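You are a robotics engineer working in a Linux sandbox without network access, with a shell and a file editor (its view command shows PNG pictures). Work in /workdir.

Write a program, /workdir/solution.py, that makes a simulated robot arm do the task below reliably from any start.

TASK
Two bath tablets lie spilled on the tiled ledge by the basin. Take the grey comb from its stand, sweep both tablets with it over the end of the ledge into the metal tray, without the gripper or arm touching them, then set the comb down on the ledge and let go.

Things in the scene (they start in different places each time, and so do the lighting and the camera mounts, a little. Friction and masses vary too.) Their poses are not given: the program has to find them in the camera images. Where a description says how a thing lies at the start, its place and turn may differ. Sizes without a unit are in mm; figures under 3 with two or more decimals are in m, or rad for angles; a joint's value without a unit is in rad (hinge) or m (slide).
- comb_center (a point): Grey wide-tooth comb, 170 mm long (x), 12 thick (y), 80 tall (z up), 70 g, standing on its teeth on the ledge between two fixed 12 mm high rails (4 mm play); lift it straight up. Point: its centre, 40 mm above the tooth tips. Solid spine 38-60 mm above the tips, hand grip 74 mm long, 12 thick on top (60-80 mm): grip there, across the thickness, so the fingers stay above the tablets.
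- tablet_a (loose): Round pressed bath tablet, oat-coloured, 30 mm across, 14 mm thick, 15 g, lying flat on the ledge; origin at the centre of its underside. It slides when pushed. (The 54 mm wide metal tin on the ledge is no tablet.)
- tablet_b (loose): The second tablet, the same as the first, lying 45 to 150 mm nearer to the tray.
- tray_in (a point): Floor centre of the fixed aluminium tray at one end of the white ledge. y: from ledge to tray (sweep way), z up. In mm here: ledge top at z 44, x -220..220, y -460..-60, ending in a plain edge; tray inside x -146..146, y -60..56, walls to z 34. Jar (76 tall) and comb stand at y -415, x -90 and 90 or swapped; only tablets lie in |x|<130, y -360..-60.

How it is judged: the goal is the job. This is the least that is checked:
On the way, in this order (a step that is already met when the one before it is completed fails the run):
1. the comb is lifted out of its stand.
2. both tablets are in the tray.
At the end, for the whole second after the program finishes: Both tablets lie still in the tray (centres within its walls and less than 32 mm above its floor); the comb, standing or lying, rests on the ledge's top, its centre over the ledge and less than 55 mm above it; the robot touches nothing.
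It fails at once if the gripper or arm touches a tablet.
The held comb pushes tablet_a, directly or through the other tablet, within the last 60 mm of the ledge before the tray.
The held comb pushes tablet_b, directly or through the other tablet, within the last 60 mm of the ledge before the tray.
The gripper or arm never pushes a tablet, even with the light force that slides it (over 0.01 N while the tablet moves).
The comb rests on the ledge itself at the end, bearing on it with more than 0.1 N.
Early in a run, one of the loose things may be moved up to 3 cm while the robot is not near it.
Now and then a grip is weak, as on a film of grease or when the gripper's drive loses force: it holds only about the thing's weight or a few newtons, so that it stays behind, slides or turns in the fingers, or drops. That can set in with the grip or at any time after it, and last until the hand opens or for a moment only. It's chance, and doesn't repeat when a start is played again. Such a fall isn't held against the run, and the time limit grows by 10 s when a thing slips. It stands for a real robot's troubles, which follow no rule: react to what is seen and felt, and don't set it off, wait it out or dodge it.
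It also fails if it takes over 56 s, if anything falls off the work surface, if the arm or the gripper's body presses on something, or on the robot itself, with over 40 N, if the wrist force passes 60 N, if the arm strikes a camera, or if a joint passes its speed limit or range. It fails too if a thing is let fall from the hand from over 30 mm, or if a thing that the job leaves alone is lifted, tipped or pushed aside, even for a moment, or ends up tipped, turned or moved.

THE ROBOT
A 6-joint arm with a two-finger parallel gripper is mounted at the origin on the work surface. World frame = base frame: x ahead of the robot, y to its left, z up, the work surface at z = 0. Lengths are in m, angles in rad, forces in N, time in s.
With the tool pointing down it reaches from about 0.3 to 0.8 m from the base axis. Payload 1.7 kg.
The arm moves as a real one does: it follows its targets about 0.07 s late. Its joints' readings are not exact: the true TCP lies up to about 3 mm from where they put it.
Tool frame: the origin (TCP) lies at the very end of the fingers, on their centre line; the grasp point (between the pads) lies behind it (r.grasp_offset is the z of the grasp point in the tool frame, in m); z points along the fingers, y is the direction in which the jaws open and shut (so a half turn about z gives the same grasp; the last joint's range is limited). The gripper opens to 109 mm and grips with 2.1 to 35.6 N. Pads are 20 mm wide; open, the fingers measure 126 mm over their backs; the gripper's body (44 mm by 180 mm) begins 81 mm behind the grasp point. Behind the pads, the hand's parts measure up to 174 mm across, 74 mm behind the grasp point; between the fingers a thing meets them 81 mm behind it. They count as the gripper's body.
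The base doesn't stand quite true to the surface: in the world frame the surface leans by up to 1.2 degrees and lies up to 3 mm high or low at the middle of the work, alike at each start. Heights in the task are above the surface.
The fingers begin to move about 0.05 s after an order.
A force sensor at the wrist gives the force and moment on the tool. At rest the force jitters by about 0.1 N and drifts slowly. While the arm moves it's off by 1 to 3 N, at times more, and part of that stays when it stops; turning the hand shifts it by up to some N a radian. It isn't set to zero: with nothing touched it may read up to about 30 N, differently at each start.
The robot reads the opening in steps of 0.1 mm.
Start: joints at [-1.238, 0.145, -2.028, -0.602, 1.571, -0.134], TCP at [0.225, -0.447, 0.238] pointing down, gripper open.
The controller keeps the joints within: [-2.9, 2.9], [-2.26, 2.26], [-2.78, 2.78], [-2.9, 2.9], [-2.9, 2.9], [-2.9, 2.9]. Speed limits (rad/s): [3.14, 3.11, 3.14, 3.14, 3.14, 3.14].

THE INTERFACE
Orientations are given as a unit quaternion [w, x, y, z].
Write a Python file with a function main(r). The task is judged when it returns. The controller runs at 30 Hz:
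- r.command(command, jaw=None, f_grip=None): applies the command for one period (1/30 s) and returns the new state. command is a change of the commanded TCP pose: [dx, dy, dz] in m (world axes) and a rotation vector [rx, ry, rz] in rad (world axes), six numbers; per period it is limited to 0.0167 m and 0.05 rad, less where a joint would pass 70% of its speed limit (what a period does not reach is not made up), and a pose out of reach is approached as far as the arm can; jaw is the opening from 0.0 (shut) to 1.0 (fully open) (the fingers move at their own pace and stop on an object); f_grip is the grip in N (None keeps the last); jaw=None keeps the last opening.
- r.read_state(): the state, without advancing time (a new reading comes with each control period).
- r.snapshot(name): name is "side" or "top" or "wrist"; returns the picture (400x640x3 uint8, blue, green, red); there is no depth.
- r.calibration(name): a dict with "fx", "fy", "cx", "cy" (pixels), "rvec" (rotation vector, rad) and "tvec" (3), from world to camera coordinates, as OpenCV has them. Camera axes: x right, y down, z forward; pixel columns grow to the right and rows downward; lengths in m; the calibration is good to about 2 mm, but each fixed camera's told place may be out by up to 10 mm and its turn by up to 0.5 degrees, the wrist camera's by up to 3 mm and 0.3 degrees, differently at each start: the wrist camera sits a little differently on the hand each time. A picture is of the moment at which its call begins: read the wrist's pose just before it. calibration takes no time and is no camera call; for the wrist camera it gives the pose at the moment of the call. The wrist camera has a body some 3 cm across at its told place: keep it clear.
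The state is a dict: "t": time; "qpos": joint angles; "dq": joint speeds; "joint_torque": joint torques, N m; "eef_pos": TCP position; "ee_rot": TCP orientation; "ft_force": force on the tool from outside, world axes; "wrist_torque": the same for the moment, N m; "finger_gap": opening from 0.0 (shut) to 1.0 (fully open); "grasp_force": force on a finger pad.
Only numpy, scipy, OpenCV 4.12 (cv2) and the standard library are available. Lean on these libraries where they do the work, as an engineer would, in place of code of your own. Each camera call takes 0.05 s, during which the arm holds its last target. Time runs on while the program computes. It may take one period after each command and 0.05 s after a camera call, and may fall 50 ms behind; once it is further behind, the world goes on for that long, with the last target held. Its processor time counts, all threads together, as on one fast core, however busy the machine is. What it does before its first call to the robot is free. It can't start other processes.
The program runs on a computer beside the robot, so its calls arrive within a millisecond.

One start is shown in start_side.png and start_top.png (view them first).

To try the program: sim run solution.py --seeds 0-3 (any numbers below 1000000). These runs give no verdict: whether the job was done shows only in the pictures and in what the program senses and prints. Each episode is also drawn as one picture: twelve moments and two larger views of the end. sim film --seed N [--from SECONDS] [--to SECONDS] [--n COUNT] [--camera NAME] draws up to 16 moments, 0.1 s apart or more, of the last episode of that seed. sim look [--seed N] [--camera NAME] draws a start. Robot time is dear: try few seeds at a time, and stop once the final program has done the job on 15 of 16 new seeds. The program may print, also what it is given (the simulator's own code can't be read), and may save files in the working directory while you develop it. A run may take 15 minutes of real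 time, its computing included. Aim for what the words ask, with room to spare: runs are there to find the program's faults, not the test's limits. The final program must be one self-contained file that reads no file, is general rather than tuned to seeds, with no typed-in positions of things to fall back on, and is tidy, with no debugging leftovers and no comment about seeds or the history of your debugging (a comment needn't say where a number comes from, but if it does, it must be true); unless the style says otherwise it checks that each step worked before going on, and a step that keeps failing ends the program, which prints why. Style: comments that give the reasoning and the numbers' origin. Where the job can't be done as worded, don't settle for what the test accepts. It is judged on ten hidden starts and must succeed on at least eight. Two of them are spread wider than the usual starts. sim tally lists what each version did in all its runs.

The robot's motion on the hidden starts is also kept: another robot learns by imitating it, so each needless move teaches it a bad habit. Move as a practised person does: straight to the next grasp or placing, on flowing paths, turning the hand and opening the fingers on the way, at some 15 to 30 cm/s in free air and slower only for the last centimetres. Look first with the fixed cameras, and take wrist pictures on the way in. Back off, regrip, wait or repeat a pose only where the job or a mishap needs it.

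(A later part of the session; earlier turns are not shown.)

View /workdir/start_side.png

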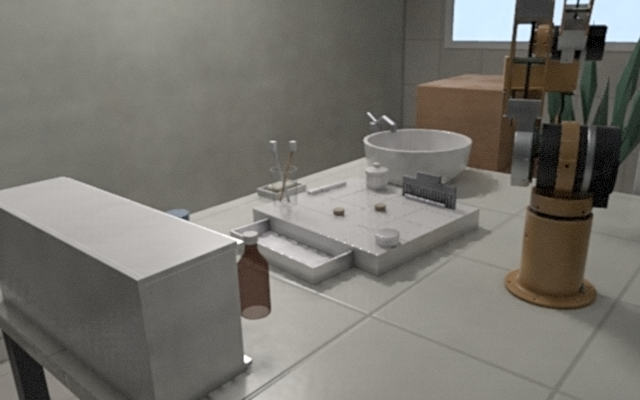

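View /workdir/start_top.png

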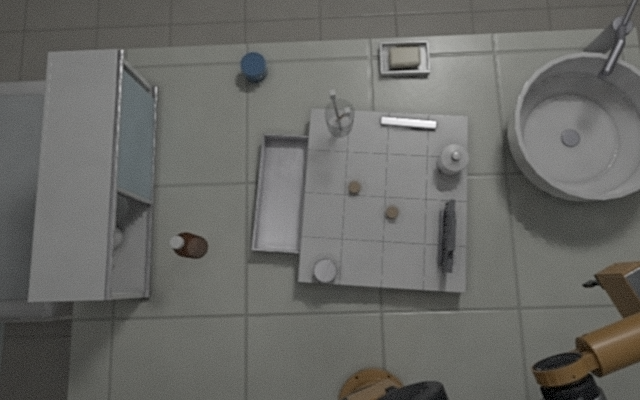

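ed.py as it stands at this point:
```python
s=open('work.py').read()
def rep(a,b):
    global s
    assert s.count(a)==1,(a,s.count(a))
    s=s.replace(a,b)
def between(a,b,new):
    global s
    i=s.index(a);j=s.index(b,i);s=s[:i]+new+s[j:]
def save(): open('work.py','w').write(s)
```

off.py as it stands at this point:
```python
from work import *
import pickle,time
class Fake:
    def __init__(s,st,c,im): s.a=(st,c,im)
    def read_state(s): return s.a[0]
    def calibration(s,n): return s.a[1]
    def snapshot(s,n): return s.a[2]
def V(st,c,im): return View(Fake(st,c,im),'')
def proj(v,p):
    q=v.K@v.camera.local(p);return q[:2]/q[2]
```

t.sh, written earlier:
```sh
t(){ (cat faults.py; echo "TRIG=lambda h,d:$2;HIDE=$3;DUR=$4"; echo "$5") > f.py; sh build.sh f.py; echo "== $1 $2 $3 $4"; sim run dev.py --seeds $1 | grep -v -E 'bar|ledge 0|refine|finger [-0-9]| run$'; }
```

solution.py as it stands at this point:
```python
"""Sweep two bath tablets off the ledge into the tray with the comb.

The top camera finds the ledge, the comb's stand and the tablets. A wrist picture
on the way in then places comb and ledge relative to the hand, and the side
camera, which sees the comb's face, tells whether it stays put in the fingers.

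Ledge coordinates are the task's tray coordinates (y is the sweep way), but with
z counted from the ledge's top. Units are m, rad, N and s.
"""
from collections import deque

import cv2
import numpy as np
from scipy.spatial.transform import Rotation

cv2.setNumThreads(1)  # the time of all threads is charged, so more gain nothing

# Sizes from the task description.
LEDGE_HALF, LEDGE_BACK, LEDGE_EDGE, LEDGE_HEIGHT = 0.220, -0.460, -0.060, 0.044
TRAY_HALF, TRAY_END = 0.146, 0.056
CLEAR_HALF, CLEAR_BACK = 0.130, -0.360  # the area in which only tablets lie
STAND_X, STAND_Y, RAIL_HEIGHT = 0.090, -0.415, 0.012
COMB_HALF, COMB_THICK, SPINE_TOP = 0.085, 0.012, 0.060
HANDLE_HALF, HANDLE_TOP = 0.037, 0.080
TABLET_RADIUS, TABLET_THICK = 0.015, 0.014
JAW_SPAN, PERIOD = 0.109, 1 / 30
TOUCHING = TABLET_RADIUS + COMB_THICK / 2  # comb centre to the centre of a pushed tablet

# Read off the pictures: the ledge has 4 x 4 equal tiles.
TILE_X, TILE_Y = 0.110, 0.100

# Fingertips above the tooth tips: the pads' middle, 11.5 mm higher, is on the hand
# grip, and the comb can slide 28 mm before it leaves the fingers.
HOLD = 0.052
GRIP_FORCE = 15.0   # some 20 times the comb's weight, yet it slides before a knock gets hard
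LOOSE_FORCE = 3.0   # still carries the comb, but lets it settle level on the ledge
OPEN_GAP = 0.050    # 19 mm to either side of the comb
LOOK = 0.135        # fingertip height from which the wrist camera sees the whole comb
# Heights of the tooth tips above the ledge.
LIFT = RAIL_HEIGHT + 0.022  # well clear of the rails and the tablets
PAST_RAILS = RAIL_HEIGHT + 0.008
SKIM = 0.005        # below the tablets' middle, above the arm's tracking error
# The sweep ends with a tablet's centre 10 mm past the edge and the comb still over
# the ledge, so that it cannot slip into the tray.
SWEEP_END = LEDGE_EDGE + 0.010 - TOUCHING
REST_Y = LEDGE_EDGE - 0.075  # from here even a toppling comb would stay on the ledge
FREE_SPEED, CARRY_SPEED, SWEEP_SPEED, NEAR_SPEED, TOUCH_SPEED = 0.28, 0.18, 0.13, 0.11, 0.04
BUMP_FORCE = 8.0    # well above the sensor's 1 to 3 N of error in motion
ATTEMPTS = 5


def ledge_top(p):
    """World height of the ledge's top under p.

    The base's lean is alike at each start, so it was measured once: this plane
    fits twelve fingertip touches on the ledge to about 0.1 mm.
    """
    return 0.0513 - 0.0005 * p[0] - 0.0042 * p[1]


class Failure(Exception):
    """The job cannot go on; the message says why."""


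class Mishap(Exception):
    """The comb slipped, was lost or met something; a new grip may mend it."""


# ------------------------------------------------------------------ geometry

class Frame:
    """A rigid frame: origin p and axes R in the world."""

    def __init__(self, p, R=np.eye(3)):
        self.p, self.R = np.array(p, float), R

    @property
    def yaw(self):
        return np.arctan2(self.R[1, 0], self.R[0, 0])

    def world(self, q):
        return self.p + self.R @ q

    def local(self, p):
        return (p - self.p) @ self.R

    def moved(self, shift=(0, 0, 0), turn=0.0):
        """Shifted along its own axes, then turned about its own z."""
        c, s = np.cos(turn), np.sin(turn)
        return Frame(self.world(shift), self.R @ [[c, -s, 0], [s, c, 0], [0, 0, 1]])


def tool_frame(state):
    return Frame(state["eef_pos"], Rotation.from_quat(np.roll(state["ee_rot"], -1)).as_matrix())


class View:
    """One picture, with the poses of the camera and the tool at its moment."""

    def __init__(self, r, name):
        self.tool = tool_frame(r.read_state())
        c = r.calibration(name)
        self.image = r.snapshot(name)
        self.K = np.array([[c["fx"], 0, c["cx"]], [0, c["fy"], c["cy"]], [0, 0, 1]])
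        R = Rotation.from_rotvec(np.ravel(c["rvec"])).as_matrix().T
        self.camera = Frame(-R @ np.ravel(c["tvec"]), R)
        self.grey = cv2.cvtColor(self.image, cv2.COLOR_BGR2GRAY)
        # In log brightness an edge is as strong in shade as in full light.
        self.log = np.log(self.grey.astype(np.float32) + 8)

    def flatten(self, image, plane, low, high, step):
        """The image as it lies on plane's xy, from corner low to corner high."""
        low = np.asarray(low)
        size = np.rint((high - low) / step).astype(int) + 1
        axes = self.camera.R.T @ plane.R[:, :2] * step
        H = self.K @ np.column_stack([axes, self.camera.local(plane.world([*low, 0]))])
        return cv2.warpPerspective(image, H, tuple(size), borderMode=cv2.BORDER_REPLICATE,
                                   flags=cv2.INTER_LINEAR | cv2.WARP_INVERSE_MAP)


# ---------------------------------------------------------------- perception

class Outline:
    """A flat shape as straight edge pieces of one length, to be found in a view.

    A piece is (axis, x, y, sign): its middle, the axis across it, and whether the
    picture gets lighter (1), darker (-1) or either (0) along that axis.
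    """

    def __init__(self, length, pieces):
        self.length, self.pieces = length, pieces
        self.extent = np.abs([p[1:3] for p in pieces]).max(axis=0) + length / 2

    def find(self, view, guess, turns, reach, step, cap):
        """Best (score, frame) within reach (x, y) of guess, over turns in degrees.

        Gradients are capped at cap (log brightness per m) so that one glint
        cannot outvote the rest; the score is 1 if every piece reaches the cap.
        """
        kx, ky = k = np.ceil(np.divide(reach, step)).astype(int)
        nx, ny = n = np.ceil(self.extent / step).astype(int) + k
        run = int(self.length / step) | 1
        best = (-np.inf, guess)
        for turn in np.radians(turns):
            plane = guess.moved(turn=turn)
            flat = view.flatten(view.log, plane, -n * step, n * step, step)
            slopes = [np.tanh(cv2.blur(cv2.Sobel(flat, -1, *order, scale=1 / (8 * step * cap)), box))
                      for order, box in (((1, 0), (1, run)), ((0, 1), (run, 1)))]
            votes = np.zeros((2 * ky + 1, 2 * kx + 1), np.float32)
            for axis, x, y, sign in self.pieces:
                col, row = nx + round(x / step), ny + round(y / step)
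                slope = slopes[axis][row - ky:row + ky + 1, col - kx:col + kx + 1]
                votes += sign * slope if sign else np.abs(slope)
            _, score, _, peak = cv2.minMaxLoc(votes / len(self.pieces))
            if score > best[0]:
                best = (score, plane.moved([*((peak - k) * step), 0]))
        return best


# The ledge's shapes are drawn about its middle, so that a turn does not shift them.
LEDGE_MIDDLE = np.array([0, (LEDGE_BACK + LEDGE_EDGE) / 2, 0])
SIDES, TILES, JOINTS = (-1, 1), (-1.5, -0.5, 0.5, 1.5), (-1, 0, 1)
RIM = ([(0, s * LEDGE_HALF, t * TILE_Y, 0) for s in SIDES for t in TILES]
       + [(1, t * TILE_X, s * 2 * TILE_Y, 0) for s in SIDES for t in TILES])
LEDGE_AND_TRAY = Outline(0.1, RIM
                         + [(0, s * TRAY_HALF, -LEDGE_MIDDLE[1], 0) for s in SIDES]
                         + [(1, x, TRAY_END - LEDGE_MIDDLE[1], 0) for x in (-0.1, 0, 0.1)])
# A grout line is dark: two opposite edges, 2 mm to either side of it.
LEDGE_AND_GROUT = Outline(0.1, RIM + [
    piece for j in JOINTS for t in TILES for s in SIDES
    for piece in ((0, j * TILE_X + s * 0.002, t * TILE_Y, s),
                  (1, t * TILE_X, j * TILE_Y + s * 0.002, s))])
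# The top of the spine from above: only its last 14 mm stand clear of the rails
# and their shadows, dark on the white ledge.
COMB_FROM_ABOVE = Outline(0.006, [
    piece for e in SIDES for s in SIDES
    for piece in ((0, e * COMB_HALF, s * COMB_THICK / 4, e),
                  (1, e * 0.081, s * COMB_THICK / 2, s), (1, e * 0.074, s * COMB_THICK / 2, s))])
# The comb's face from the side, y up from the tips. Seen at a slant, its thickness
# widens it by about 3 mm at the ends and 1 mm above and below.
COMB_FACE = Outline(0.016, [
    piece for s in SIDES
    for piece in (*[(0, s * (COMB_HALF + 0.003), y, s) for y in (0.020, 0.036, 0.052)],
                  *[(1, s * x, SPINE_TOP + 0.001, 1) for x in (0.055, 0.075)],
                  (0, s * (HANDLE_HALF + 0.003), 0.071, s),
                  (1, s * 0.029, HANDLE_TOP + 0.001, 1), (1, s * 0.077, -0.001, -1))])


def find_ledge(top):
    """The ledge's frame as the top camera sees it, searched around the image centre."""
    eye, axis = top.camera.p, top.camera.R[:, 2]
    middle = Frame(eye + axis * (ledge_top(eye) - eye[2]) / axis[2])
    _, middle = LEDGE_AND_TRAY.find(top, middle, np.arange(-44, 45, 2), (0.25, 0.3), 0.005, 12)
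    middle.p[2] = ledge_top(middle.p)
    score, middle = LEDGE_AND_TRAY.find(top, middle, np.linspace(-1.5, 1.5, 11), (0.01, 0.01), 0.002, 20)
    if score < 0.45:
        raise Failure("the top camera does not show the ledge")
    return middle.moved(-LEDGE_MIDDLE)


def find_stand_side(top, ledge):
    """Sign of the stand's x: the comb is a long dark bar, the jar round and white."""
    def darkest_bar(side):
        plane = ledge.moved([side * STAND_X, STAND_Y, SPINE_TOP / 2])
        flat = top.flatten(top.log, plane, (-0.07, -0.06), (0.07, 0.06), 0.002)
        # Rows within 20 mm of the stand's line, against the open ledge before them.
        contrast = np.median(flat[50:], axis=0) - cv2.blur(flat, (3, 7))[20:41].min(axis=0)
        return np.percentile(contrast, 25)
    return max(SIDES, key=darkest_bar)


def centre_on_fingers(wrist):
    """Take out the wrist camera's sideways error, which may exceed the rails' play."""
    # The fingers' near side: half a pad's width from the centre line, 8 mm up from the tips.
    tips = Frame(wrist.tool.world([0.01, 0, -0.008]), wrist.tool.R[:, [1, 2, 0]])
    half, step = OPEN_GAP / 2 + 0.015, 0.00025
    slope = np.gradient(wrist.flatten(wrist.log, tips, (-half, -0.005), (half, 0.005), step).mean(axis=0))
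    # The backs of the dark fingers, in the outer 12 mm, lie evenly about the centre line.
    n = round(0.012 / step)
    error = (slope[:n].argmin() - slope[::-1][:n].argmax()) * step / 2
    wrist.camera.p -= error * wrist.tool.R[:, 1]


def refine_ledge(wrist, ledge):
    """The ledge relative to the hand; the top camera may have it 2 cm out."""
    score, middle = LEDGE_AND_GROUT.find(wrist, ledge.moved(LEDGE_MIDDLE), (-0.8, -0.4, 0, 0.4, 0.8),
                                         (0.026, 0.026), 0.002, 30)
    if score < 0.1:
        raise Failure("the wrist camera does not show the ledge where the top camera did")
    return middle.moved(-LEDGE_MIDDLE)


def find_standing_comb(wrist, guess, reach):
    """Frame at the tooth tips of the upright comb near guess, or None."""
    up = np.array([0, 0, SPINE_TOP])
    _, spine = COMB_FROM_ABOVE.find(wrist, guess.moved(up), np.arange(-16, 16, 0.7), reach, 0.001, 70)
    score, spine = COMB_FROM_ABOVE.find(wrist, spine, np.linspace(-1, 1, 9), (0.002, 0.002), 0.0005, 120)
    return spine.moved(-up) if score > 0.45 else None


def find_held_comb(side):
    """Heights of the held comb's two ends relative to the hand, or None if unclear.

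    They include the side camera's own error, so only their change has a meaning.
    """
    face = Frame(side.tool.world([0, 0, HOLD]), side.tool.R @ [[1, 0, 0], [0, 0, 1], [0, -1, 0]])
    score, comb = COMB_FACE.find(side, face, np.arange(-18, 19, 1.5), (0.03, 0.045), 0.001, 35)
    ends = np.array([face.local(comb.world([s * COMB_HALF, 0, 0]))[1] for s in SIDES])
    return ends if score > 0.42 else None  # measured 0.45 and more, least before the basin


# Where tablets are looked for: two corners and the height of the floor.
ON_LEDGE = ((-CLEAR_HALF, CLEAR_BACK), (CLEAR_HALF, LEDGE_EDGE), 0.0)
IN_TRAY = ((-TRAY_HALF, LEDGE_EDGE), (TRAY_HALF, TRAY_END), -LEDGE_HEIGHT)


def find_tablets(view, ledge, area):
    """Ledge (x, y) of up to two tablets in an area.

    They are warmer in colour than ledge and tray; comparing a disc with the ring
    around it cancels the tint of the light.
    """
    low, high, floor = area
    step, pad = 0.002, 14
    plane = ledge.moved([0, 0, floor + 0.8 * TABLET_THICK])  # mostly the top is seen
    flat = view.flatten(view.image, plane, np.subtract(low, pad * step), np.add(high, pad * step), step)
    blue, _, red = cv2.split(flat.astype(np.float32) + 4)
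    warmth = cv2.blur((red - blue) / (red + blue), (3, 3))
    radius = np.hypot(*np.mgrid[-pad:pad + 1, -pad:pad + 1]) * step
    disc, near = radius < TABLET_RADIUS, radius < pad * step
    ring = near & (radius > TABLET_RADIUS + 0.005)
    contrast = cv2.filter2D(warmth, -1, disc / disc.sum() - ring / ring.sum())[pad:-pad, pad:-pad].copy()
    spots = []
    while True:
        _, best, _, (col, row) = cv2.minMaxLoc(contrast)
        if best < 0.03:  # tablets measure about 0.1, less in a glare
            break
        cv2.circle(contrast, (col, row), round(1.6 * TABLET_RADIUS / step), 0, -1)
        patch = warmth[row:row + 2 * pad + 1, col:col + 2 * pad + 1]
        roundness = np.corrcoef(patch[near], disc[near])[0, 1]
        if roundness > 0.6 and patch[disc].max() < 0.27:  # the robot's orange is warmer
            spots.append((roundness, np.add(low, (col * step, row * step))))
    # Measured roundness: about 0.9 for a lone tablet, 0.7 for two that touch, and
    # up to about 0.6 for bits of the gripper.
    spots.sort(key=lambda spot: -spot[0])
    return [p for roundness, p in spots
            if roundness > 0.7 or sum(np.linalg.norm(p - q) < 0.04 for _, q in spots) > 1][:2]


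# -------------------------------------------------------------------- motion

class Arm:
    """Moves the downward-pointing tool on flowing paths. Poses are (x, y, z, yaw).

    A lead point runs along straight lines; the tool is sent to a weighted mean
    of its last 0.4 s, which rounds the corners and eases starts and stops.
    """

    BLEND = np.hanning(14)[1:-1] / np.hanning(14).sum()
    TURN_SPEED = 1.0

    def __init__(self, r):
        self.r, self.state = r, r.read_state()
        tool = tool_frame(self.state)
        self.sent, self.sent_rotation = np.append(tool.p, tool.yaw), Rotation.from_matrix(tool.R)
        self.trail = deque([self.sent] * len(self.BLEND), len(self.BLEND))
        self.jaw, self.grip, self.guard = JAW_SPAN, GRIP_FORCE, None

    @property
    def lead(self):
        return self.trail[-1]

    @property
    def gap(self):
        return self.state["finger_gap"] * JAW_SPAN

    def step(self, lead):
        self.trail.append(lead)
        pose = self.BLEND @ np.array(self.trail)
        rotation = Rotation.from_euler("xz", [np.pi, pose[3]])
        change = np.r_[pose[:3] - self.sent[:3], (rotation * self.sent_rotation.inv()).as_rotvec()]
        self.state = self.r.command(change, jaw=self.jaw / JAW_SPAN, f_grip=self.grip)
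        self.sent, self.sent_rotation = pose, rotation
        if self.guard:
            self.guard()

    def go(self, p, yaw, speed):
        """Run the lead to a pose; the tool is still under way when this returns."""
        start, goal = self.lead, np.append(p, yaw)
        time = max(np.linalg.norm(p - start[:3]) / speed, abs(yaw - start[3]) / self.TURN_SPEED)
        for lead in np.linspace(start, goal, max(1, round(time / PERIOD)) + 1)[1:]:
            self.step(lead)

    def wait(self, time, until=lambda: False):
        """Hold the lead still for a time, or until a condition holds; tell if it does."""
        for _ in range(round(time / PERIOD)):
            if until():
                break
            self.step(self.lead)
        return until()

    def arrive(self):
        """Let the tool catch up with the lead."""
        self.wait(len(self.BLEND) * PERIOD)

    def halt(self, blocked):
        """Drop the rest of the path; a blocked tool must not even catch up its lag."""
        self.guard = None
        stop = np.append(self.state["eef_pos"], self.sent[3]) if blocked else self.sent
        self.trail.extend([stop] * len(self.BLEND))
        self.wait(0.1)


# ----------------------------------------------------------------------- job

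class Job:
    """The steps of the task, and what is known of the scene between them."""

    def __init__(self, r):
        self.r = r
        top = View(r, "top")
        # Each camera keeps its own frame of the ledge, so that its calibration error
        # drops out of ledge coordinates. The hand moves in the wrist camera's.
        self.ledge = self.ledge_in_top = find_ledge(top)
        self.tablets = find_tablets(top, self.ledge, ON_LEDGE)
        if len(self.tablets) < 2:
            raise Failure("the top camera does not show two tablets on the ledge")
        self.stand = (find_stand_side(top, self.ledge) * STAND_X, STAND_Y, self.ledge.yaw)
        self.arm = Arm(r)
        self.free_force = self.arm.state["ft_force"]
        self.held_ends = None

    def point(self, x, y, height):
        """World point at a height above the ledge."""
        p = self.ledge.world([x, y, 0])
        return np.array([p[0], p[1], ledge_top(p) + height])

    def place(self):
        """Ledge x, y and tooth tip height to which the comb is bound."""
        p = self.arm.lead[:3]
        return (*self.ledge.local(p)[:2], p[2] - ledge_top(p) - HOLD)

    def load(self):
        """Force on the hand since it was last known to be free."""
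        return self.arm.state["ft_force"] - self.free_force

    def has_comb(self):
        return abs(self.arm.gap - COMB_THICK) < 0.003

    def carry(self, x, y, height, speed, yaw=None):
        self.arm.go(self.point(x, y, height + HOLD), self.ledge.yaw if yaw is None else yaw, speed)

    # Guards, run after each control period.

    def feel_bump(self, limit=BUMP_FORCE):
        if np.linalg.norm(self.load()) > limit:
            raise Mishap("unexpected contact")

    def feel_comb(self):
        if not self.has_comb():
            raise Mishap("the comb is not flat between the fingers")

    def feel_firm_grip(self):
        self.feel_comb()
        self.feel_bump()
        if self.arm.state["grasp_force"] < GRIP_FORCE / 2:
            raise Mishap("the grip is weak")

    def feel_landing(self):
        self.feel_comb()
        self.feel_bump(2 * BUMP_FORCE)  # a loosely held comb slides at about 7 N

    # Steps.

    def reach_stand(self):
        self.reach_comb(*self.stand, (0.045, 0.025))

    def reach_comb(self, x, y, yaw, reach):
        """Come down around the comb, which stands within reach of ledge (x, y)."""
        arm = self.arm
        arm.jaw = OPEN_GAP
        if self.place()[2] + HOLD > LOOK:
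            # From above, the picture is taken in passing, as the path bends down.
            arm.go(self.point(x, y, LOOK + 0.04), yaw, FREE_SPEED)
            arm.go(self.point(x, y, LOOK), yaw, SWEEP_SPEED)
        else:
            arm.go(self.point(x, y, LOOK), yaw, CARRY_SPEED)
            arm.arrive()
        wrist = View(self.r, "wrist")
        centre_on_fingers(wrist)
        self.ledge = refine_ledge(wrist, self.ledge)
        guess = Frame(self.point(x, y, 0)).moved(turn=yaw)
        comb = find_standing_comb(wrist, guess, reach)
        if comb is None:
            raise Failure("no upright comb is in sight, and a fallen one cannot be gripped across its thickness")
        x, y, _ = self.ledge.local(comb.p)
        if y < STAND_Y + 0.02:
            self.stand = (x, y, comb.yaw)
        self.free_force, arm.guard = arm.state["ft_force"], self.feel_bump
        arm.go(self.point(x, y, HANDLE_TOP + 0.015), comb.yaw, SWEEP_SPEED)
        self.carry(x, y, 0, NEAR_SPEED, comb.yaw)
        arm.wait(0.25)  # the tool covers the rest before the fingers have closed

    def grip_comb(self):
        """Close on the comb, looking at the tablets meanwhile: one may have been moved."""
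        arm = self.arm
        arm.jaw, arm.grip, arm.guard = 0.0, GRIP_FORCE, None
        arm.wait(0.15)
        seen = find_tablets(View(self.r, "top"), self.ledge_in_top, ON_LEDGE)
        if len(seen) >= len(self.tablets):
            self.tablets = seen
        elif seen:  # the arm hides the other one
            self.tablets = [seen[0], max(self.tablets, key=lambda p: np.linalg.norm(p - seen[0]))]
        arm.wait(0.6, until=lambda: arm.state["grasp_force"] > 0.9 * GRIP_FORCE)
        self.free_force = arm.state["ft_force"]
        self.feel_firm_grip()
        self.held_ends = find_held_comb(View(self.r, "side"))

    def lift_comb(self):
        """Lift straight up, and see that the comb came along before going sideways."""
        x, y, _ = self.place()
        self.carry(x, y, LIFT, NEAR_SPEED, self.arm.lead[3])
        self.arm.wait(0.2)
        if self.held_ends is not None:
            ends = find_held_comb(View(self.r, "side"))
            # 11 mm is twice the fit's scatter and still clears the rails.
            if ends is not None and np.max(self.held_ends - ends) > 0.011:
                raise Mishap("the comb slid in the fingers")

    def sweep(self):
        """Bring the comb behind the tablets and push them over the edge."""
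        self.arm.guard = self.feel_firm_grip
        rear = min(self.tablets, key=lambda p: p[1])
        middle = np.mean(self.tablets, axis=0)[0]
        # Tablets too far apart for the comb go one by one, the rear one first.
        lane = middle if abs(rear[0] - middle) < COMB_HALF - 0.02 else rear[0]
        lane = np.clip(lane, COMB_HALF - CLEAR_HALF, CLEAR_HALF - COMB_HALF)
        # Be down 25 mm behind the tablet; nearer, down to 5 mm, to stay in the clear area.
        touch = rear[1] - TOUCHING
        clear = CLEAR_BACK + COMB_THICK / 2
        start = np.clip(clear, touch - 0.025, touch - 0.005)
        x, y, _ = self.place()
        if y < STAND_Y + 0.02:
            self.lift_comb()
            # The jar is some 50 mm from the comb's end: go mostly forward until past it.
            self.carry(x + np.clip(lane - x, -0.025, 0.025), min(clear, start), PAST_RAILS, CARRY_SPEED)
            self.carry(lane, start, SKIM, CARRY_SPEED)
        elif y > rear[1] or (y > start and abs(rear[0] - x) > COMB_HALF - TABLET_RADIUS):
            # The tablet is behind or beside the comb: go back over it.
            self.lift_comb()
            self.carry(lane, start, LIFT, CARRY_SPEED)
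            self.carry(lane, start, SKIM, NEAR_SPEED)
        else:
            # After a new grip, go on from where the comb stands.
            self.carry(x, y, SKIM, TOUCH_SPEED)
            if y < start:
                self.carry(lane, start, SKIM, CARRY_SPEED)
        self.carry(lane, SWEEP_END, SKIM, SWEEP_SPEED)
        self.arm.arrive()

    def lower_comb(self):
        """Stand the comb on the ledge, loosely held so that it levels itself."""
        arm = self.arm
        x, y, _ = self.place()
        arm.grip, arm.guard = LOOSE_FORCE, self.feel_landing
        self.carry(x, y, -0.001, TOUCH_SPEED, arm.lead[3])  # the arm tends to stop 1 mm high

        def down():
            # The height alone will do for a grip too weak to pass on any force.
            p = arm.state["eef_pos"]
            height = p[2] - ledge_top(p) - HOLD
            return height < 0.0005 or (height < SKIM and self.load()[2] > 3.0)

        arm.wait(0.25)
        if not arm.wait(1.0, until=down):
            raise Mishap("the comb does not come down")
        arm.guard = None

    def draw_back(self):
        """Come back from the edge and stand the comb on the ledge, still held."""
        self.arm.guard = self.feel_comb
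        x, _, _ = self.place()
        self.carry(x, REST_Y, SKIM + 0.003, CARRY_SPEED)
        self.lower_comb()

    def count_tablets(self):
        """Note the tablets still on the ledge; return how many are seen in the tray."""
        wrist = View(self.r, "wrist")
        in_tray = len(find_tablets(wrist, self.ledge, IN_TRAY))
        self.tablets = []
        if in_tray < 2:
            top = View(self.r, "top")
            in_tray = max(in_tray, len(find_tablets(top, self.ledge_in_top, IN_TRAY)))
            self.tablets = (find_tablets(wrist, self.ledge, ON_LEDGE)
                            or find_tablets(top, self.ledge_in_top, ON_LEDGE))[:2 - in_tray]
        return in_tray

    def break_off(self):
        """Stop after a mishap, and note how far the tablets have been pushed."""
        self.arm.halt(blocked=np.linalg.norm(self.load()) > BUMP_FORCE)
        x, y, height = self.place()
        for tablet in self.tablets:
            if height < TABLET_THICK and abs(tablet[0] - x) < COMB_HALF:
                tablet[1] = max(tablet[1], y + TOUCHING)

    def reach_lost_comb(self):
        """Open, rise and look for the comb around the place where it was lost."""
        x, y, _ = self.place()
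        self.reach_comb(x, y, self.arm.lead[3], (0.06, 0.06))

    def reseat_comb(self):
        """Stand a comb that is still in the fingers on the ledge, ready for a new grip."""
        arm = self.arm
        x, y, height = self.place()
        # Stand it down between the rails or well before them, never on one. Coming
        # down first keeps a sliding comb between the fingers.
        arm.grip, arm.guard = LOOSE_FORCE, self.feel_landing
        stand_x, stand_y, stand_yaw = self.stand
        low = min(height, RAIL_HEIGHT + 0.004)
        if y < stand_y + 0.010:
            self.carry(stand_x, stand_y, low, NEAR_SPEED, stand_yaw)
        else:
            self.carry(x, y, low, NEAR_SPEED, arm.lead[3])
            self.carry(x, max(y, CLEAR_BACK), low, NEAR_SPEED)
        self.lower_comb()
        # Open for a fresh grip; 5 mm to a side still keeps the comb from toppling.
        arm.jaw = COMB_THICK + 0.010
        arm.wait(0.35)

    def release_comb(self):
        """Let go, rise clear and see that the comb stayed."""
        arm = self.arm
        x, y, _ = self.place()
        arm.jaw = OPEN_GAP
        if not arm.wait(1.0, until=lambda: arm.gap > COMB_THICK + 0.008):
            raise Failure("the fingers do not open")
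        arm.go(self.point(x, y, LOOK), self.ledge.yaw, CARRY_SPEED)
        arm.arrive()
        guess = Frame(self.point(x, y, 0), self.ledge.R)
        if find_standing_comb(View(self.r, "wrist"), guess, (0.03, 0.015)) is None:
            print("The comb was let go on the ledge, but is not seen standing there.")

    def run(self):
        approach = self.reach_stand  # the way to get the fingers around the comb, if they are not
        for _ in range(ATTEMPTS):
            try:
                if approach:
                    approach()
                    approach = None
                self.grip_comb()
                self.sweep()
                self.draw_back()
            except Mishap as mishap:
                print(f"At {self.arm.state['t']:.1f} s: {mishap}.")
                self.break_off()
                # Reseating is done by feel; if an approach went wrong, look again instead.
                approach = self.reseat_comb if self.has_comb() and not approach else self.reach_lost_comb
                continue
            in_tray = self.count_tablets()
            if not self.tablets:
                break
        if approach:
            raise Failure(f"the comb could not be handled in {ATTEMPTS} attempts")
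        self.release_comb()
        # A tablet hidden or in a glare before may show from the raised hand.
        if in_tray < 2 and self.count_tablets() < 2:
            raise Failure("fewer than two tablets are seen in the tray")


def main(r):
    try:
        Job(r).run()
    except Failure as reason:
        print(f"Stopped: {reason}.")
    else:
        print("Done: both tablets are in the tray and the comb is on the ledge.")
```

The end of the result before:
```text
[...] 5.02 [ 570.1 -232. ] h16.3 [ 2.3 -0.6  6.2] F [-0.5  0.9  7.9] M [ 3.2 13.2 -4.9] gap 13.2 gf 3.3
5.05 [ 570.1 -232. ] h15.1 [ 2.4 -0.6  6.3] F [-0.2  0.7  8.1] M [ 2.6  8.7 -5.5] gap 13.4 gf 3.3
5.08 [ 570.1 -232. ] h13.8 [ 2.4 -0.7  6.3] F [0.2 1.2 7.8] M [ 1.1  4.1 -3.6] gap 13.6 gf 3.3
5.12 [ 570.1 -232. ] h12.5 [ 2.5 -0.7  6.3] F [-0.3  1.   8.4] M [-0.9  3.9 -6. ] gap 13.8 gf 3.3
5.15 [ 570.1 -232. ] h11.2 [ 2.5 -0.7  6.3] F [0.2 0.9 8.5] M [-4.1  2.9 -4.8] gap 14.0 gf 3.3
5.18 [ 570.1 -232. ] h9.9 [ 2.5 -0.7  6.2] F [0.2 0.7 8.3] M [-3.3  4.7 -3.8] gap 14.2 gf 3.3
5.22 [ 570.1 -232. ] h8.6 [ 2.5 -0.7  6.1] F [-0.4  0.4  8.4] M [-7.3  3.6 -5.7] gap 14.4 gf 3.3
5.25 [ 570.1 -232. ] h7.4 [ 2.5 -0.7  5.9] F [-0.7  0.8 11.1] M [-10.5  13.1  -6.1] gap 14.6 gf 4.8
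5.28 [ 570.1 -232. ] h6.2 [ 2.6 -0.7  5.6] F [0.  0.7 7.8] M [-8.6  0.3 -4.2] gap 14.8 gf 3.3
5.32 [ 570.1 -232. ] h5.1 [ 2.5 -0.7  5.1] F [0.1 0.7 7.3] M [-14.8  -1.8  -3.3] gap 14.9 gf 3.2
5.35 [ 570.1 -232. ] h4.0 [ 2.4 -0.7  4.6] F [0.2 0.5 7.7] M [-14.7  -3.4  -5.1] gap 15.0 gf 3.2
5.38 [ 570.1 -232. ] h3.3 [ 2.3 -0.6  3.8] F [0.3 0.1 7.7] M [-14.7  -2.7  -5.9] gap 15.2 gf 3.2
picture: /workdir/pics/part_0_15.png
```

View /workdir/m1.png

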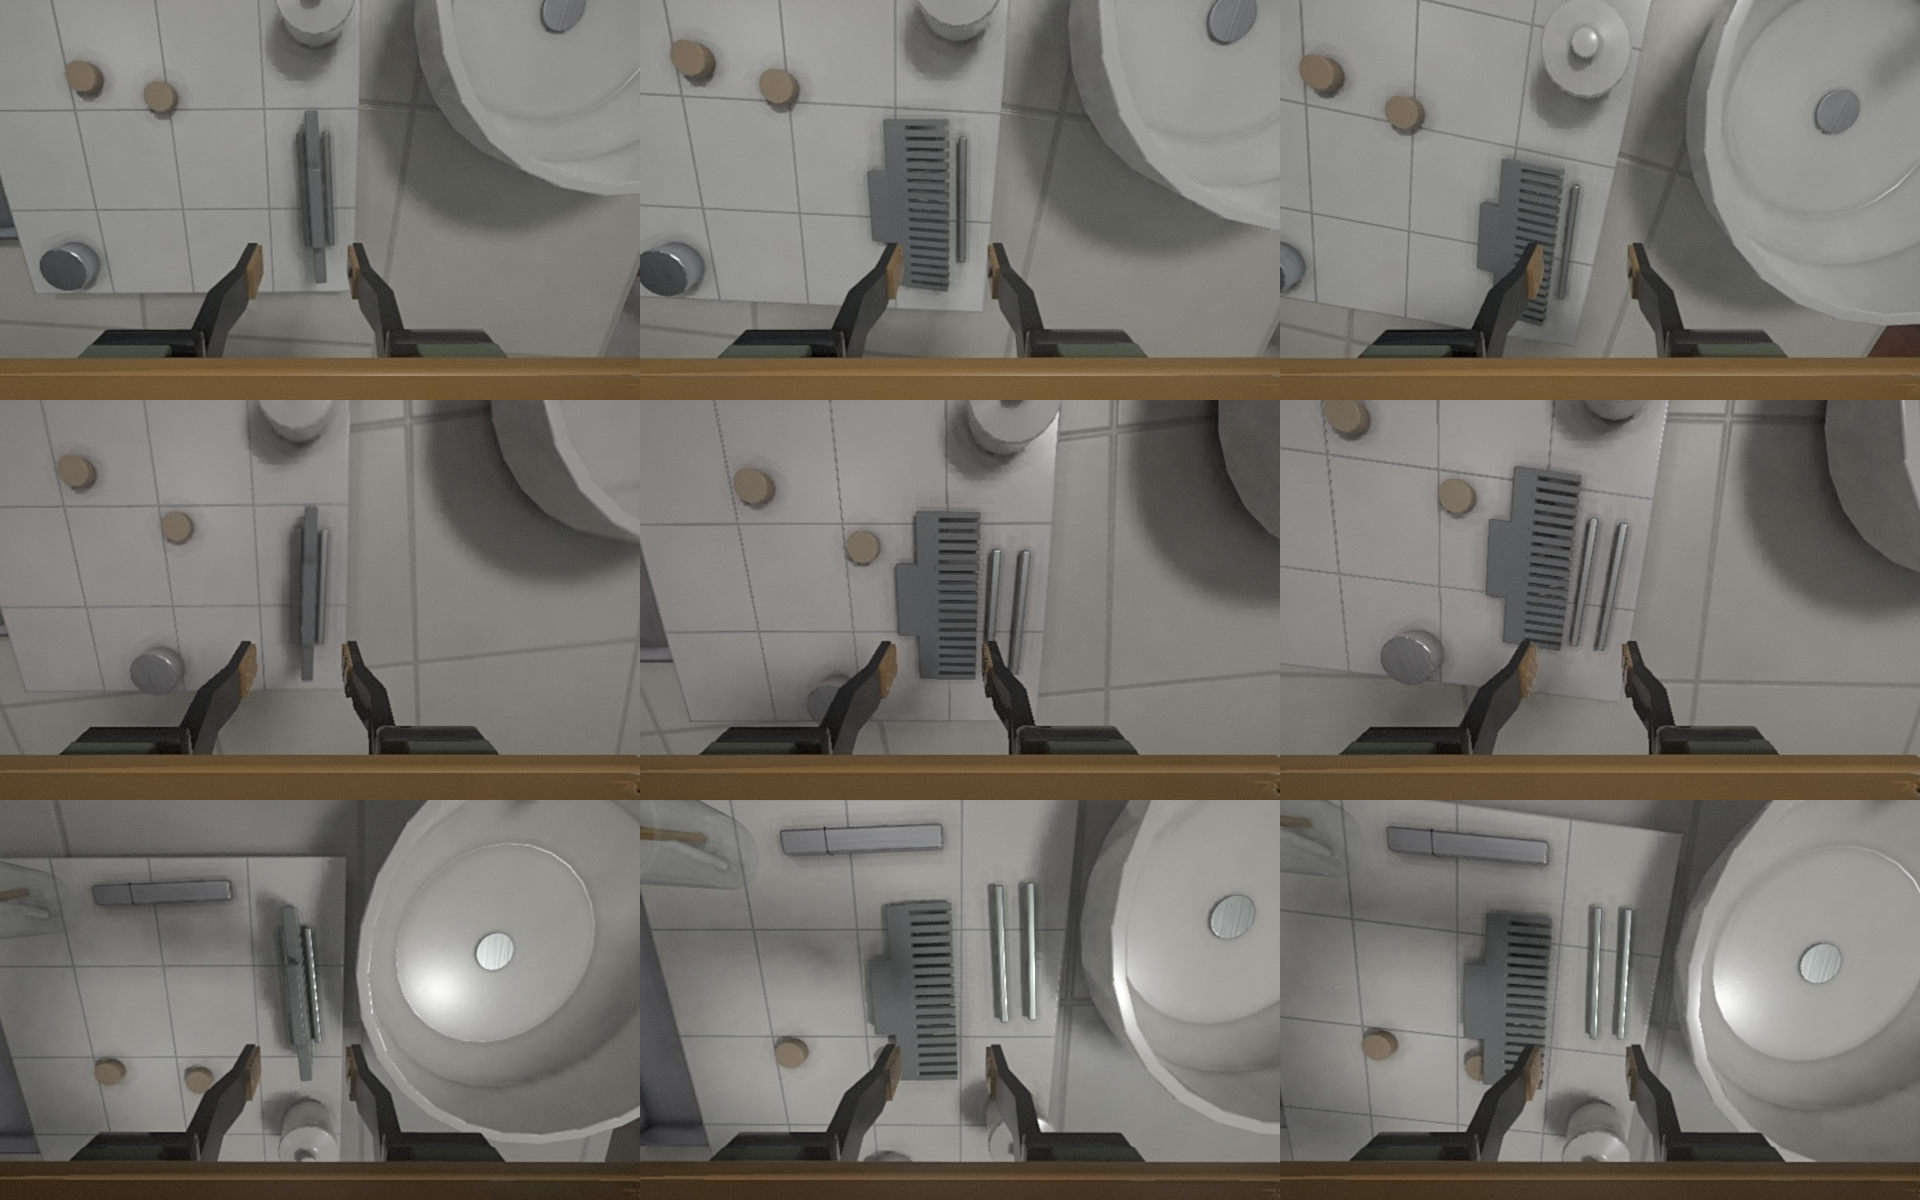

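```bash
cd /workdir; python3 - <<'E'
from ed import *
rep('''    """The comb slipped, was lost or met something; a new grip may mend it."""
''','''    """The comb slipped or met something; a new grip may mend it."""


class Loss(Mishap):
    """The comb has left the fingers and must be looked for."""
''')
rep("the comb can slide 28 mm before it leaves the fingers.\nHOLD = 0.052","the comb can slide 30 mm before it leaves the fingers.\nHOLD = 0.050")
rep("# Read off the pictures: the ledge has 4 x 4 equal tiles.\nTILE_X, TILE_Y = 0.110, 0.100\n",
"""# Read off the pictures: the ledge has 4 x 4 equal tiles, and a rail is about 6 mm
# wide, so the comb is past it after 20 mm; 4 mm are added to be sure.
TILE_X, TILE_Y = 0.110, 0.100
PAST_RAIL = 0.024
""")
rep("PAST_RAILS = RAIL_HEIGHT + 0.008","OVER_RAIL = RAIL_HEIGHT + 0.004")
rep("        return abs(self.arm.gap - COMB_THICK) < 0.003","        return COMB_THICK - 0.003 < self.arm.gap < 2 * COMB_THICK  # it may lean in a weak grip")
rep('raise Mishap("the comb is not flat between the fingers")','raise Loss("the comb is not between the fingers")')
rep('''GRIP_FORCE / 2:
''','''GRIP_FORCE / 2 or self.arm.gap > COMB_THICK + 0.002:
''')
between("        if self.held_ends is not None:","    def sweep",'''        ends = find_held_comb(View(self.r, "side"))
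        if ends is None or self.held_ends is None:
            return  # a comb left behind still shows, as the fingers shut above it
        slide = self.held_ends - ends
        if slide.mean() > 0.020:
            raise Loss("the comb stayed behind")
        if slide.max() > 0.010:  # about twice the fit's scatter
            raise Mishap("the comb slid in the fingers")

''')
between("            # The jar is some 50 mm","            self.carry(lane, start, SKIM, CARRY_SPEED)\n        elif",'''            # Arc over the rail and come down early: a comb that slides then meets the
            # ledge before it can leave the fingers.
            self.carry(x, y + PAST_RAIL + 0.004, OVER_RAIL, CARRY_SPEED, self.arm.lead[3])
            # The jar is some 50 mm from the comb's end: go mostly forward until past it.
            self.carry(x + np.clip(lane - x, -0.02, 0.02), min(clear, start), 2 * SKIM, CARRY_SPEED)
''')
between("        # Stand it down between the rails","        self.lower_comb()\n        # Open",'''        arm.grip, arm.guard = LOOSE_FORCE, self.feel_landing
        stand_x, stand_y, stand_yaw = self.stand
        low = min(height, OVER_RAIL)
        # Dragging would tip a comb that has slid down, so move it only off a rail.
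        self.carry(x, y, low, NEAR_SPEED, arm.lead[3])
        if y < stand_y + PAST_RAIL / 2:
            self.carry(stand_x, stand_y, low, TOUCH_SPEED, stand_yaw)
        elif y < stand_y + PAST_RAIL:
            self.carry(x, stand_y + PAST_RAIL + 0.002, low, TOUCH_SPEED, stand_yaw)
''')
rep('''        x, y, _ = self.place()
        self.reach_comb(x, y, self.arm.lead[3], (0.06, 0.06))
''','''        arm = self.arm
        x, y, height = self.place()
        yaw = arm.lead[3]
        if self.load()[2] > 3.0:  # fingers that rest on the comb would drag it over as they open
            self.carry(x, y, height + 0.012, TOUCH_SPEED, yaw)
        arm.jaw = OPEN_GAP
        arm.go(self.point(x, y, LOOK), yaw, CARRY_SPEED)
        arm.arrive()
        wrist = View(self.r, "wrist")
        if comb_lies_flat(wrist, Frame(self.point(x, y, COMB_THICK), self.ledge.R)):
            raise Failure("the comb has fallen flat, where it cannot be gripped across its thickness")
        self.reach_comb(wrist, x, y, yaw, (0.05, 0.04))
''')
between("    def reach_stand(self):","        centre_on_fingers(wrist)",'''    def reach_stand(self):
        """Go to the comb in its stand, with a wrist picture as the path bends down."""
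        x, y, yaw = self.stand
        self.arm.jaw = OPEN_GAP
        self.arm.go(self.point(x, y, LOOK + 0.04), yaw, FREE_SPEED)
        self.arm.go(self.point(x, y, LOOK), yaw, SWEEP_SPEED)
        self.reach_comb(View(self.r, "wrist"), x, y, yaw, (0.045, 0.025))

    def reach_comb(self, wrist, x, y, yaw, reach):
        """Come down around the comb, which stands within reach of ledge (x, y)."""
        arm = self.arm
''')
rep('"no upright comb is in sight, and a fallen one cannot be gripped across its thickness"','"the wrist camera shows no upright comb"')
rep('''        self.free_force, arm.guard = arm.state["ft_force"], self.feel_bump
''','''        self.free_force, arm.guard = arm.state["ft_force"], self.feel_bump
        arm.jaw = 3 * COMB_THICK  # enough now, and the basin's rim can be close behind the stand
''')
rep("if y < STAND_Y + 0.02:\n            self.stand","if y < self.stand[1] + PAST_RAIL - 0.006:  # between the rails, not before them\n            self.stand")
rep("        if y < STAND_Y + 0.02:\n            self.lift_comb()","        if y < self.stand[1] + PAST_RAIL / 2:\n            self.lift_comb()")
rep('''def find_held_comb''','''def comb_lies_flat(wrist, near):
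    """Whether the comb shows its face upward, fallen to either side from near."""
    turns = np.arange(-24, 25, 3)
    score, _ = COMB_FACE.find(wrist, near, np.r_[turns, turns + 180], (0.06, 0.06), 0.003, 35)
    log('flat',score)
    return score > 0.6


def find_held_comb''')
# after a regrip just before the rail, still pass the jar going forward
between("        x, y, _ = self.place()\n        if y < self.stand[1] + PAST_RAIL / 2","        self.carry(lane, SWEEP_END",'''        x, y, _ = self.place()
        if y > rear[1] or (y > start and abs(rear[0] - x) > COMB_HALF - TABLET_RADIUS):
            # The tablet is behind or beside the comb: go back over it.
            self.lift_comb()
            self.carry(lane, start, LIFT, CARRY_SPEED)
            self.carry(lane, start, SKIM, NEAR_SPEED)
        else:
            if y < self.stand[1] + PAST_RAIL / 2:
                # Arc over the rail and come down early: a comb that slides then meets
                # the ledge before it can leave the fingers.
                self.lift_comb()
                self.carry(x, y + PAST_RAIL + 0.004, OVER_RAIL, CARRY_SPEED, self.arm.lead[3])
            else:  # gripped anew on the open ledge
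                self.carry(x, y, SKIM, TOUCH_SPEED, self.arm.lead[3])
            if y < min(clear, start):
                # The jar is some 50 mm from the comb's end: go mostly forward until past it.
                self.carry(x + np.clip(lane - x, -0.02, 0.02), min(clear, start), 2 * SKIM, CARRY_SPEED)
            if y < start:
                self.carry(lane, start, SKIM, CARRY_SPEED)
''')
save()
E
sed -i 's/1e3-52/1e3-50/' tr.py
cat > a12.py <<'E'
from off import *
import work,glob
work.log=lambda *a:print('%.2f'%a[1],end=' ')
for f in sorted(glob.glob('data/r_*')):
    lg,pics=pickle.load(open(f,'rb'));print(f,end=' ')
    for p in pics:
        if p[0]=='wrist' and p[1]['finger_gap']>.4:
            w=V(*p[1:]);comb_lies_flat(w,Frame([*w.tool.p[:2],.063]).moved(turn=w.tool.yaw))
    print()
E
python3 a12.py
. ./t.sh
t 14 "h>0.004" 1 9
t 15 "d>0.012" 0 9
t 16 "d>0.012" 1 9
```

```text
data/r_028408.pkl 0.55 
data/r_035669.pkl 0.45 0.62 0.60 0.48 
data/r_047837.pkl 0.51 0.46 
data/r_058869.pkl 0.45 0.41 
data/r_062106.pkl 0.48 0.47 
data/r_064276.pkl 0.44 
data/r_070055.pkl 0.38 
data/r_076818.pkl 0.34 
data/r_078317.pkl 0.40 0.43 0.43 
data/r_082355.pkl 0.55 0.58 
data/r_085215.pkl 0.47 0.90 0.86 
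data/r_090526.pkl 0.46 0.44 
data/r_091963.pkl 0.50 0.70 0.67 0.48 
data/r_096646.pkl 0.38 0.47 
== 14 h>0.004 1 9
seed 14: ran (13.35 s)
  peaks (forces smoothed over 0.04 s; joint_speed as a share of its limit): {'wrist_N': 32.74, 'joint_speed': 0.22}
  printed:
    tab 0.0 [   0.901   32.    -184.   ] [   0.899   12.    -258.   ]
    comb 0.784 [ 3.445  1.178 60.   ] 2.65
    tab 0.0 [   0.903   32.    -184.   ] [   0.9   12.  -258. ]
    held 0.836 [-3.061 -7.511]
    fault at 3.17 0.004 0.003
    held 0.837 [-27.974 -32.424]
    At 3.4 s: the comb stayed behind.
    At 3.8 s: unexpected contact.
    flat 0.419
    comb 0.858 [-5.999  0.49  60.   ] 0.35
    tab 0.0 [   0.903   32.    -184.   ] [   0.902   12.    -258.   ]
    held 0.824 [-2.088 -6.538]
    held 0.807 [-3.114 -7.564]
    down 0.337 [ 1.018  0.518 -2.673]
    tab -0.044 [  0.683  10.    -26.   ] [  0.664  38.    -26.   ]
    comb 0.909 [ 1.504 -3.5   60.   ] -0.15
    Done: both tablets are in the tray and the comb is on the ledge.
    tag 091963
seed 14 drawn, picture: /workdir/pics/film_30_14.png
== 15 d>0.012 0 9
seed 15: ran (11.85 s)
  peaks (forces smoothed over 0.04 s; joint_speed as a share of its limit): {'wrist_N': 1.41, 'joint_speed': 0.2}
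  printed:
    tab 0.0 [   0.902   34.    -188.   ] [   0.897  -20.    -282.   ]
    comb 0.763 [ 4.375 -3.655 60.   ] -2.0
    tab 0.0 [   0.899   34.    -188.   ] [   0.892  -20.    -282.   ]
    held 0.842 [ -9.614 -14.064]
    held 0.884 [ -8.693 -13.143]
    fault at 3.88 0.027 0.015
    At 4.0 s: the grip is weak.
    down 0.015 [ 1.37   1.263 -0.354]
    tab 0.0 [   0.902   34.    -188.   ] [   0.866  -20.    -280.   ]
    held 0.951 [ -7.614 -12.065]
    down 0.49 [-0.342  0.284 -0.202]
    tab -0.044 [  0.902  30.    -22.   ] [  0.862 -22.    -22.   ]
    comb 0.904 [-4.5e+00 -1.0e-02  6.0e+01] -0.15
    Done: both tablets are in the tray and the comb is on the ledge.
    tag 085215
seed 15 drawn, picture: /workdir/pics/film_31_15.png
== 16 d>0.012 1 9
seed 16: ran (13.58 s)
  peaks (forces smoothed over 0.04 s; joint_speed as a share of its limit): {'wrist_N': 6.58, 'joint_speed': 0.24}
  printed:
    tab 0.0 [   0.909  -26.    -288.   ] [   0.902  -14.    -182.   ]
    comb 0.771 [-2.839  3.771 60.   ] 4.5
    tab 0.0 [   0.908  -26.    -288.   ] [   0.906  -14.    -182.   ]
    held 0.8 [1. 1.]
    held 0.845 [-1.042  3.408]
    fault at 4.05 0.027 0.016
    At 4.2 s: unexpected contact.
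    down 3.333 [0.169 1.6   6.257]
    tab 0.0 [   0.906  -14.    -182.   ] [   0.905  -26.    -288.   ]
    held 0.848 [3. 3.]
    At 6.0 s: the grip is weak.
    down 2.284 [-0.895  1.636  6.556]
    tab 0.0 [   0.907  -14.    -182.   ] [   0.907  -26.    -288.   ]
    held 0.925 [3. 3.]
    down 0.453 [-1.027  0.686 -3.466]
    tab -0.044 [  0.682   2.    -22.   ] [  0.672 -26.    -24.   ]
    comb 0.884 [-2.998 -2.505 60.   ] -0.15
    Done: both tablets are in the tray and the comb is on the ledge.
    tag 035669
seed 16 drawn, picture: /workdir/pics/film_32_16.png
```

```bash
cd /workdir; python3 - <<'E'
from ed import *
rep("                approach = self.reseat_comb if self.has_comb() and not approach else self.reach_lost_comb",
"""                lost = approach or isinstance(mishap, Loss) or not self.has_comb()
                approach = self.reach_lost_comb if lost else self.reseat_comb""")
between("# The comb's face from the side","def find_ledge",'''

def comb_face(wider, taller):
    """The comb's dark face, y up from the tooth tips, with a margin all round."""
    return Outline(0.016, [
        piece for s in SIDES
        for piece in (*[(0, s * (COMB_HALF + wider), y, s) for y in (0.020, 0.036, 0.052)],
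                      *[(1, s * x, SPINE_TOP + taller, 1) for x in (0.055, 0.075)],
                      (0, s * (HANDLE_HALF + wider), 0.071, s),
                      (1, s * 0.029, HANDLE_TOP + taller, 1), (1, s * 0.077, -taller, -1))])


COMB_LYING = comb_face(0.0, 0.0)
COMB_FROM_SIDE = comb_face(0.003, 0.001)  # seen at a slant, its thickness adds to it


''')
rep("COMB_FACE.find(side","COMB_FROM_SIDE.find(side")
rep("turns = np.arange(-24, 25, 3)","turns = np.arange(-24, 25, 1.5)")
rep("COMB_FACE.find(wrist, near, np.r_[turns, turns + 180], (0.06, 0.06), 0.003, 35)","COMB_LYING.find(wrist, near, np.r_[turns, turns + 180], (0.07, 0.08), 0.002, 50)")
save()
E
python3 a12.py
cat > a13.py <<'E'
from off import *
import glob
for f in sorted(glob.glob('data/r_*')):
    lg,pics=pickle.load(open(f,'rb'));F=np.array([s['ft_force'] for _,s,_ in lg if s['grasp_force']>14.5]);print(np.linalg.norm(F-F[0],axis=1).max().round(1),end=' ')
E
python3 a13.py; echo
. ./t.sh
t 18 "h>0.004" 1 9
t 19 "d>0.004 and h>.02" 0 9
t 20 "False" 0 9 "
_sw=Job.sweep
def _s(self):
    if not hasattr(self,'once'): self.once=1;self.tablets=[max(self.tablets,key=lambda p:p[1])];_c=self.carry;self.carry=lambda x,y,h,*a:_c(x,y,h if y>self.tablets[0][1]-.05 else max(h,.03),*a);_sw(self);del self.carry
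    else:_sw(self)
Job.sweep=_s"
(cat work.py; cat <<'E'
def main(r):
    a=Arm(r)
    for x in (.68,.72,.75,.78):
        a.go(np.array([x,-.30,.226]),.15,.28);a.arrive();a.wait(.1);print(np.hypot(x,.3),(a.state['eef_pos']-a.sent[:3]).round(4),a.state['qpos'].round(2))
E
) > reach.py; sim run reach.py --seeds 1
```

```text
data/r_028408.pkl 0.44 
data/r_035669.pkl 0.42 0.44 
data/r_047837.pkl 0.46 0.45 
data/r_058869.pkl 0.49 0.41 
data/r_062106.pkl 0.43 0.48 
data/r_064276.pkl 0.57 
data/r_070055.pkl 0.38 
data/r_076818.pkl 0.38 
data/r_078317.pkl 0.44 0.42 0.42 
data/r_082355.pkl 0.51 0.61 
data/r_085215.pkl 0.42 0.44 
data/r_090526.pkl 0.41 0.44 
data/r_091963.pkl 0.42 0.38 0.48 
data/r_096646.pkl 0.44 0.55 
12.4 4.9 2.2 1.8 2.4 5.1 7.3 2.4 2.5 1.8 3.1 2.0 42.6 4.8 
== 18 h>0.004 1 9
seed 18: ran (12.5 s)
  peaks (forces smoothed over 0.04 s; joint_speed as a share of its limit): {'wrist_N': 5.99, 'joint_speed': 0.24}
  printed:
    tab 0.0 [   0.904   10.    -172.   ] [   0.902   14.    -274.   ]
    comb 0.901 [ 3.986  1.056 60.   ] 1.05
    tab 0.0 [   0.906   10.    -172.   ] [   0.9   14.  -274. ]
    held 0.94 [-11. -11.]
    fault at 2.97 0.005 0.003
    held 0.938 [-36.84 -41.29]
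    At 3.2 s: the comb stayed behind.
    flat 0.484
    comb 0.95 [-4.004  3.493 60.   ] -0.15
    tab 0.0 [   0.905   10.    -172.   ] [   0.899   14.    -274.   ]
    held 0.956 [ -9.876 -14.326]
    held 0.9 [-10. -10.]
    down -0.013 [0.293 2.123 0.156]
    tab -0.044 [ 0.846 96.    12.   ] [  0.672 -42.    -48.   ]
    tab -0.044 [ 0.841 98.    12.   ] [  0.8 -36.  -52. ]
    tab 0.0 [  0.616 -18.    -68.   ]
    tab 0.0 [  0.673 -40.    -60.   ]
    comb 0.963 [ 5.e-03 -3.e+00  6.e+01] -0.15
    Done: both tablets are in the tray and the comb is on the ledge.
    tag 080332
seed 18 drawn, picture: /workdir/pics/film_33_18.png
== 19 d>0.004 and h>.02 0 9
seed 19: ran (28.53 s, 0.05 s of it while the program computed)
  peaks (forces smoothed over 0.04 s; joint_speed as a share of its limit): {'wrist_N': 12.27, 'joint_speed': 0.2}
  printed:
    tab 0.0 [   0.905  -28.    -172.   ] [   0.902    0.    -274.   ]
    comb 0.772 [-2.505  2.998 60.   ] -0.15
    tab 0.0 [   0.904  -28.    -172.   ] [   0.9    0.  -274. ]
    held 0.882 [-6. -6.]
    held 0.9 [-6. -6.]
    fault at 3.98 0.032 0.006
    At 4.0 s: the grip is weak.
    down 2.036 [1.083 1.221 5.811]
    tab 0.0 [   0.903  -28.    -172.   ] [   0.903    0.    -274.   ]
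    held 0.938 [ 6.27 10.72]
    down 0.478 [ 0.067  0.272 -0.126]
    tab -0.044
    tab -0.044
    tab 0.0 [   0.896  -32.    -172.   ] [   0.851   -4.    -272.   ]
    tab 0.0 [   0.901    0.    -274.   ]
    held 0.983 [7. 7.]
    held 0.955 [6. 6.]
    down 0.466 [-0.179  0.014 -0.212]
    tab -0.044
    tab -0.044
    tab 0.0 [   0.901  -32.    -172.   ] [   0.847   -4.    -272.   ]
    tab 0.0 [   0.903    0.    -274.   ]
    held 0.989 [7. 7.]
    held 0.929 [8.725 4.275]
    down 0.466 [-0.104  0.202  0.214]
    tab -0.044
    tab -0.044
    tab 0.0 [   0.897  -32.    -172.   ] [   0.849   -4.    -272.   ]
    tab 0.0 [   0.903    0.    -274.   ]
    held 0.988 [7. 7.]
    held 0.952 [7. 7.]
    down 0.466 [-0.004  0.127 -0.443]
    tab -0.044
    tab -0.044
    tab 0.0 [   0.899  -32.    -172.   ] [   0.848   -4.    -272.   ]
    comb 0.846 [ 5.003 -1.991 60.   ] -0.15
    tab -0.044
    tab -0.044
    tab 0.0 [   0.926  -32.    -172.   ] [   0.899   -6.    -272.   ] [  0.615 -86.    -78.   ]
    Stopped: fewer than two tablets are seen in the tray.
    tag 067570
seed 19 drawn, picture: /workdir/pics/film_34_19.png
== 20 False 0 9
seed 20: ran (9.17 s, 0.05 s of it while the program computed)
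  peaks (forces smoothed over 0.04 s; joint_speed as a share of its limit): {'wrist_N': 2.51, 'joint_speed': 0.2}
  printed:
    tab 0.0 [   0.902   12.    -180.   ] [   0.9  -36.  -290. ]
    comb 0.899 [ 0.618 -4.962 60.   ] 6.85
    tab 0.0 [   0.902  -36.    -290.   ] [   0.896   12.    -180.   ]
    held 0.874 [-3.858  0.592]
    At 2.9 s: the grip is weak.
    At 4.6 s: the comb does not come down.
    flat 0.385
    comb 0.815 [-9.947  5.104 60.   ] -0.35
    tab 0.0 [   0.903  -36.    -290.   ] [   0.894   12.    -180.   ]
    At 7.0 s: the comb is not between the fingers.
    flat 0.527
    comb 0.435 [ -3.915 -32.664  60.   ] 12.45
    Stopped: the wrist camera shows no upright comb.
    tag 048723
seed 20 drawn, picture: /workdir/pics/film_35_20.png
seed 1: ran (5.33 s)
  peaks (forces smoothed over 0.04 s; joint_speed as a share of its limit): {'wrist_N': 2.04, 'joint_speed': 0.71}
  printed:
    0.7432361670424819 [0.0004 0.0004 0.0006] [-0.5   0.79 -1.05 -0.27  1.57 -0.66]
    0.78 [-0.0001 -0.0015 -0.0003] [-0.48  0.91 -0.8  -0.14  1.57 -0.63]
    0.8077747210701756 [ 0.0001 -0.0004  0.0005] [-0.46  1.04 -0.55 -0.02  1.57 -0.61]
    0.8357032966310471 [-0.0026 -0.0004 -0.0031] [-0.45  1.3  -0.    0.28  1.57 -0.6 ]
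seed 1 drawn, picture: /workdir/pics/film_36_1.png
1 run
```

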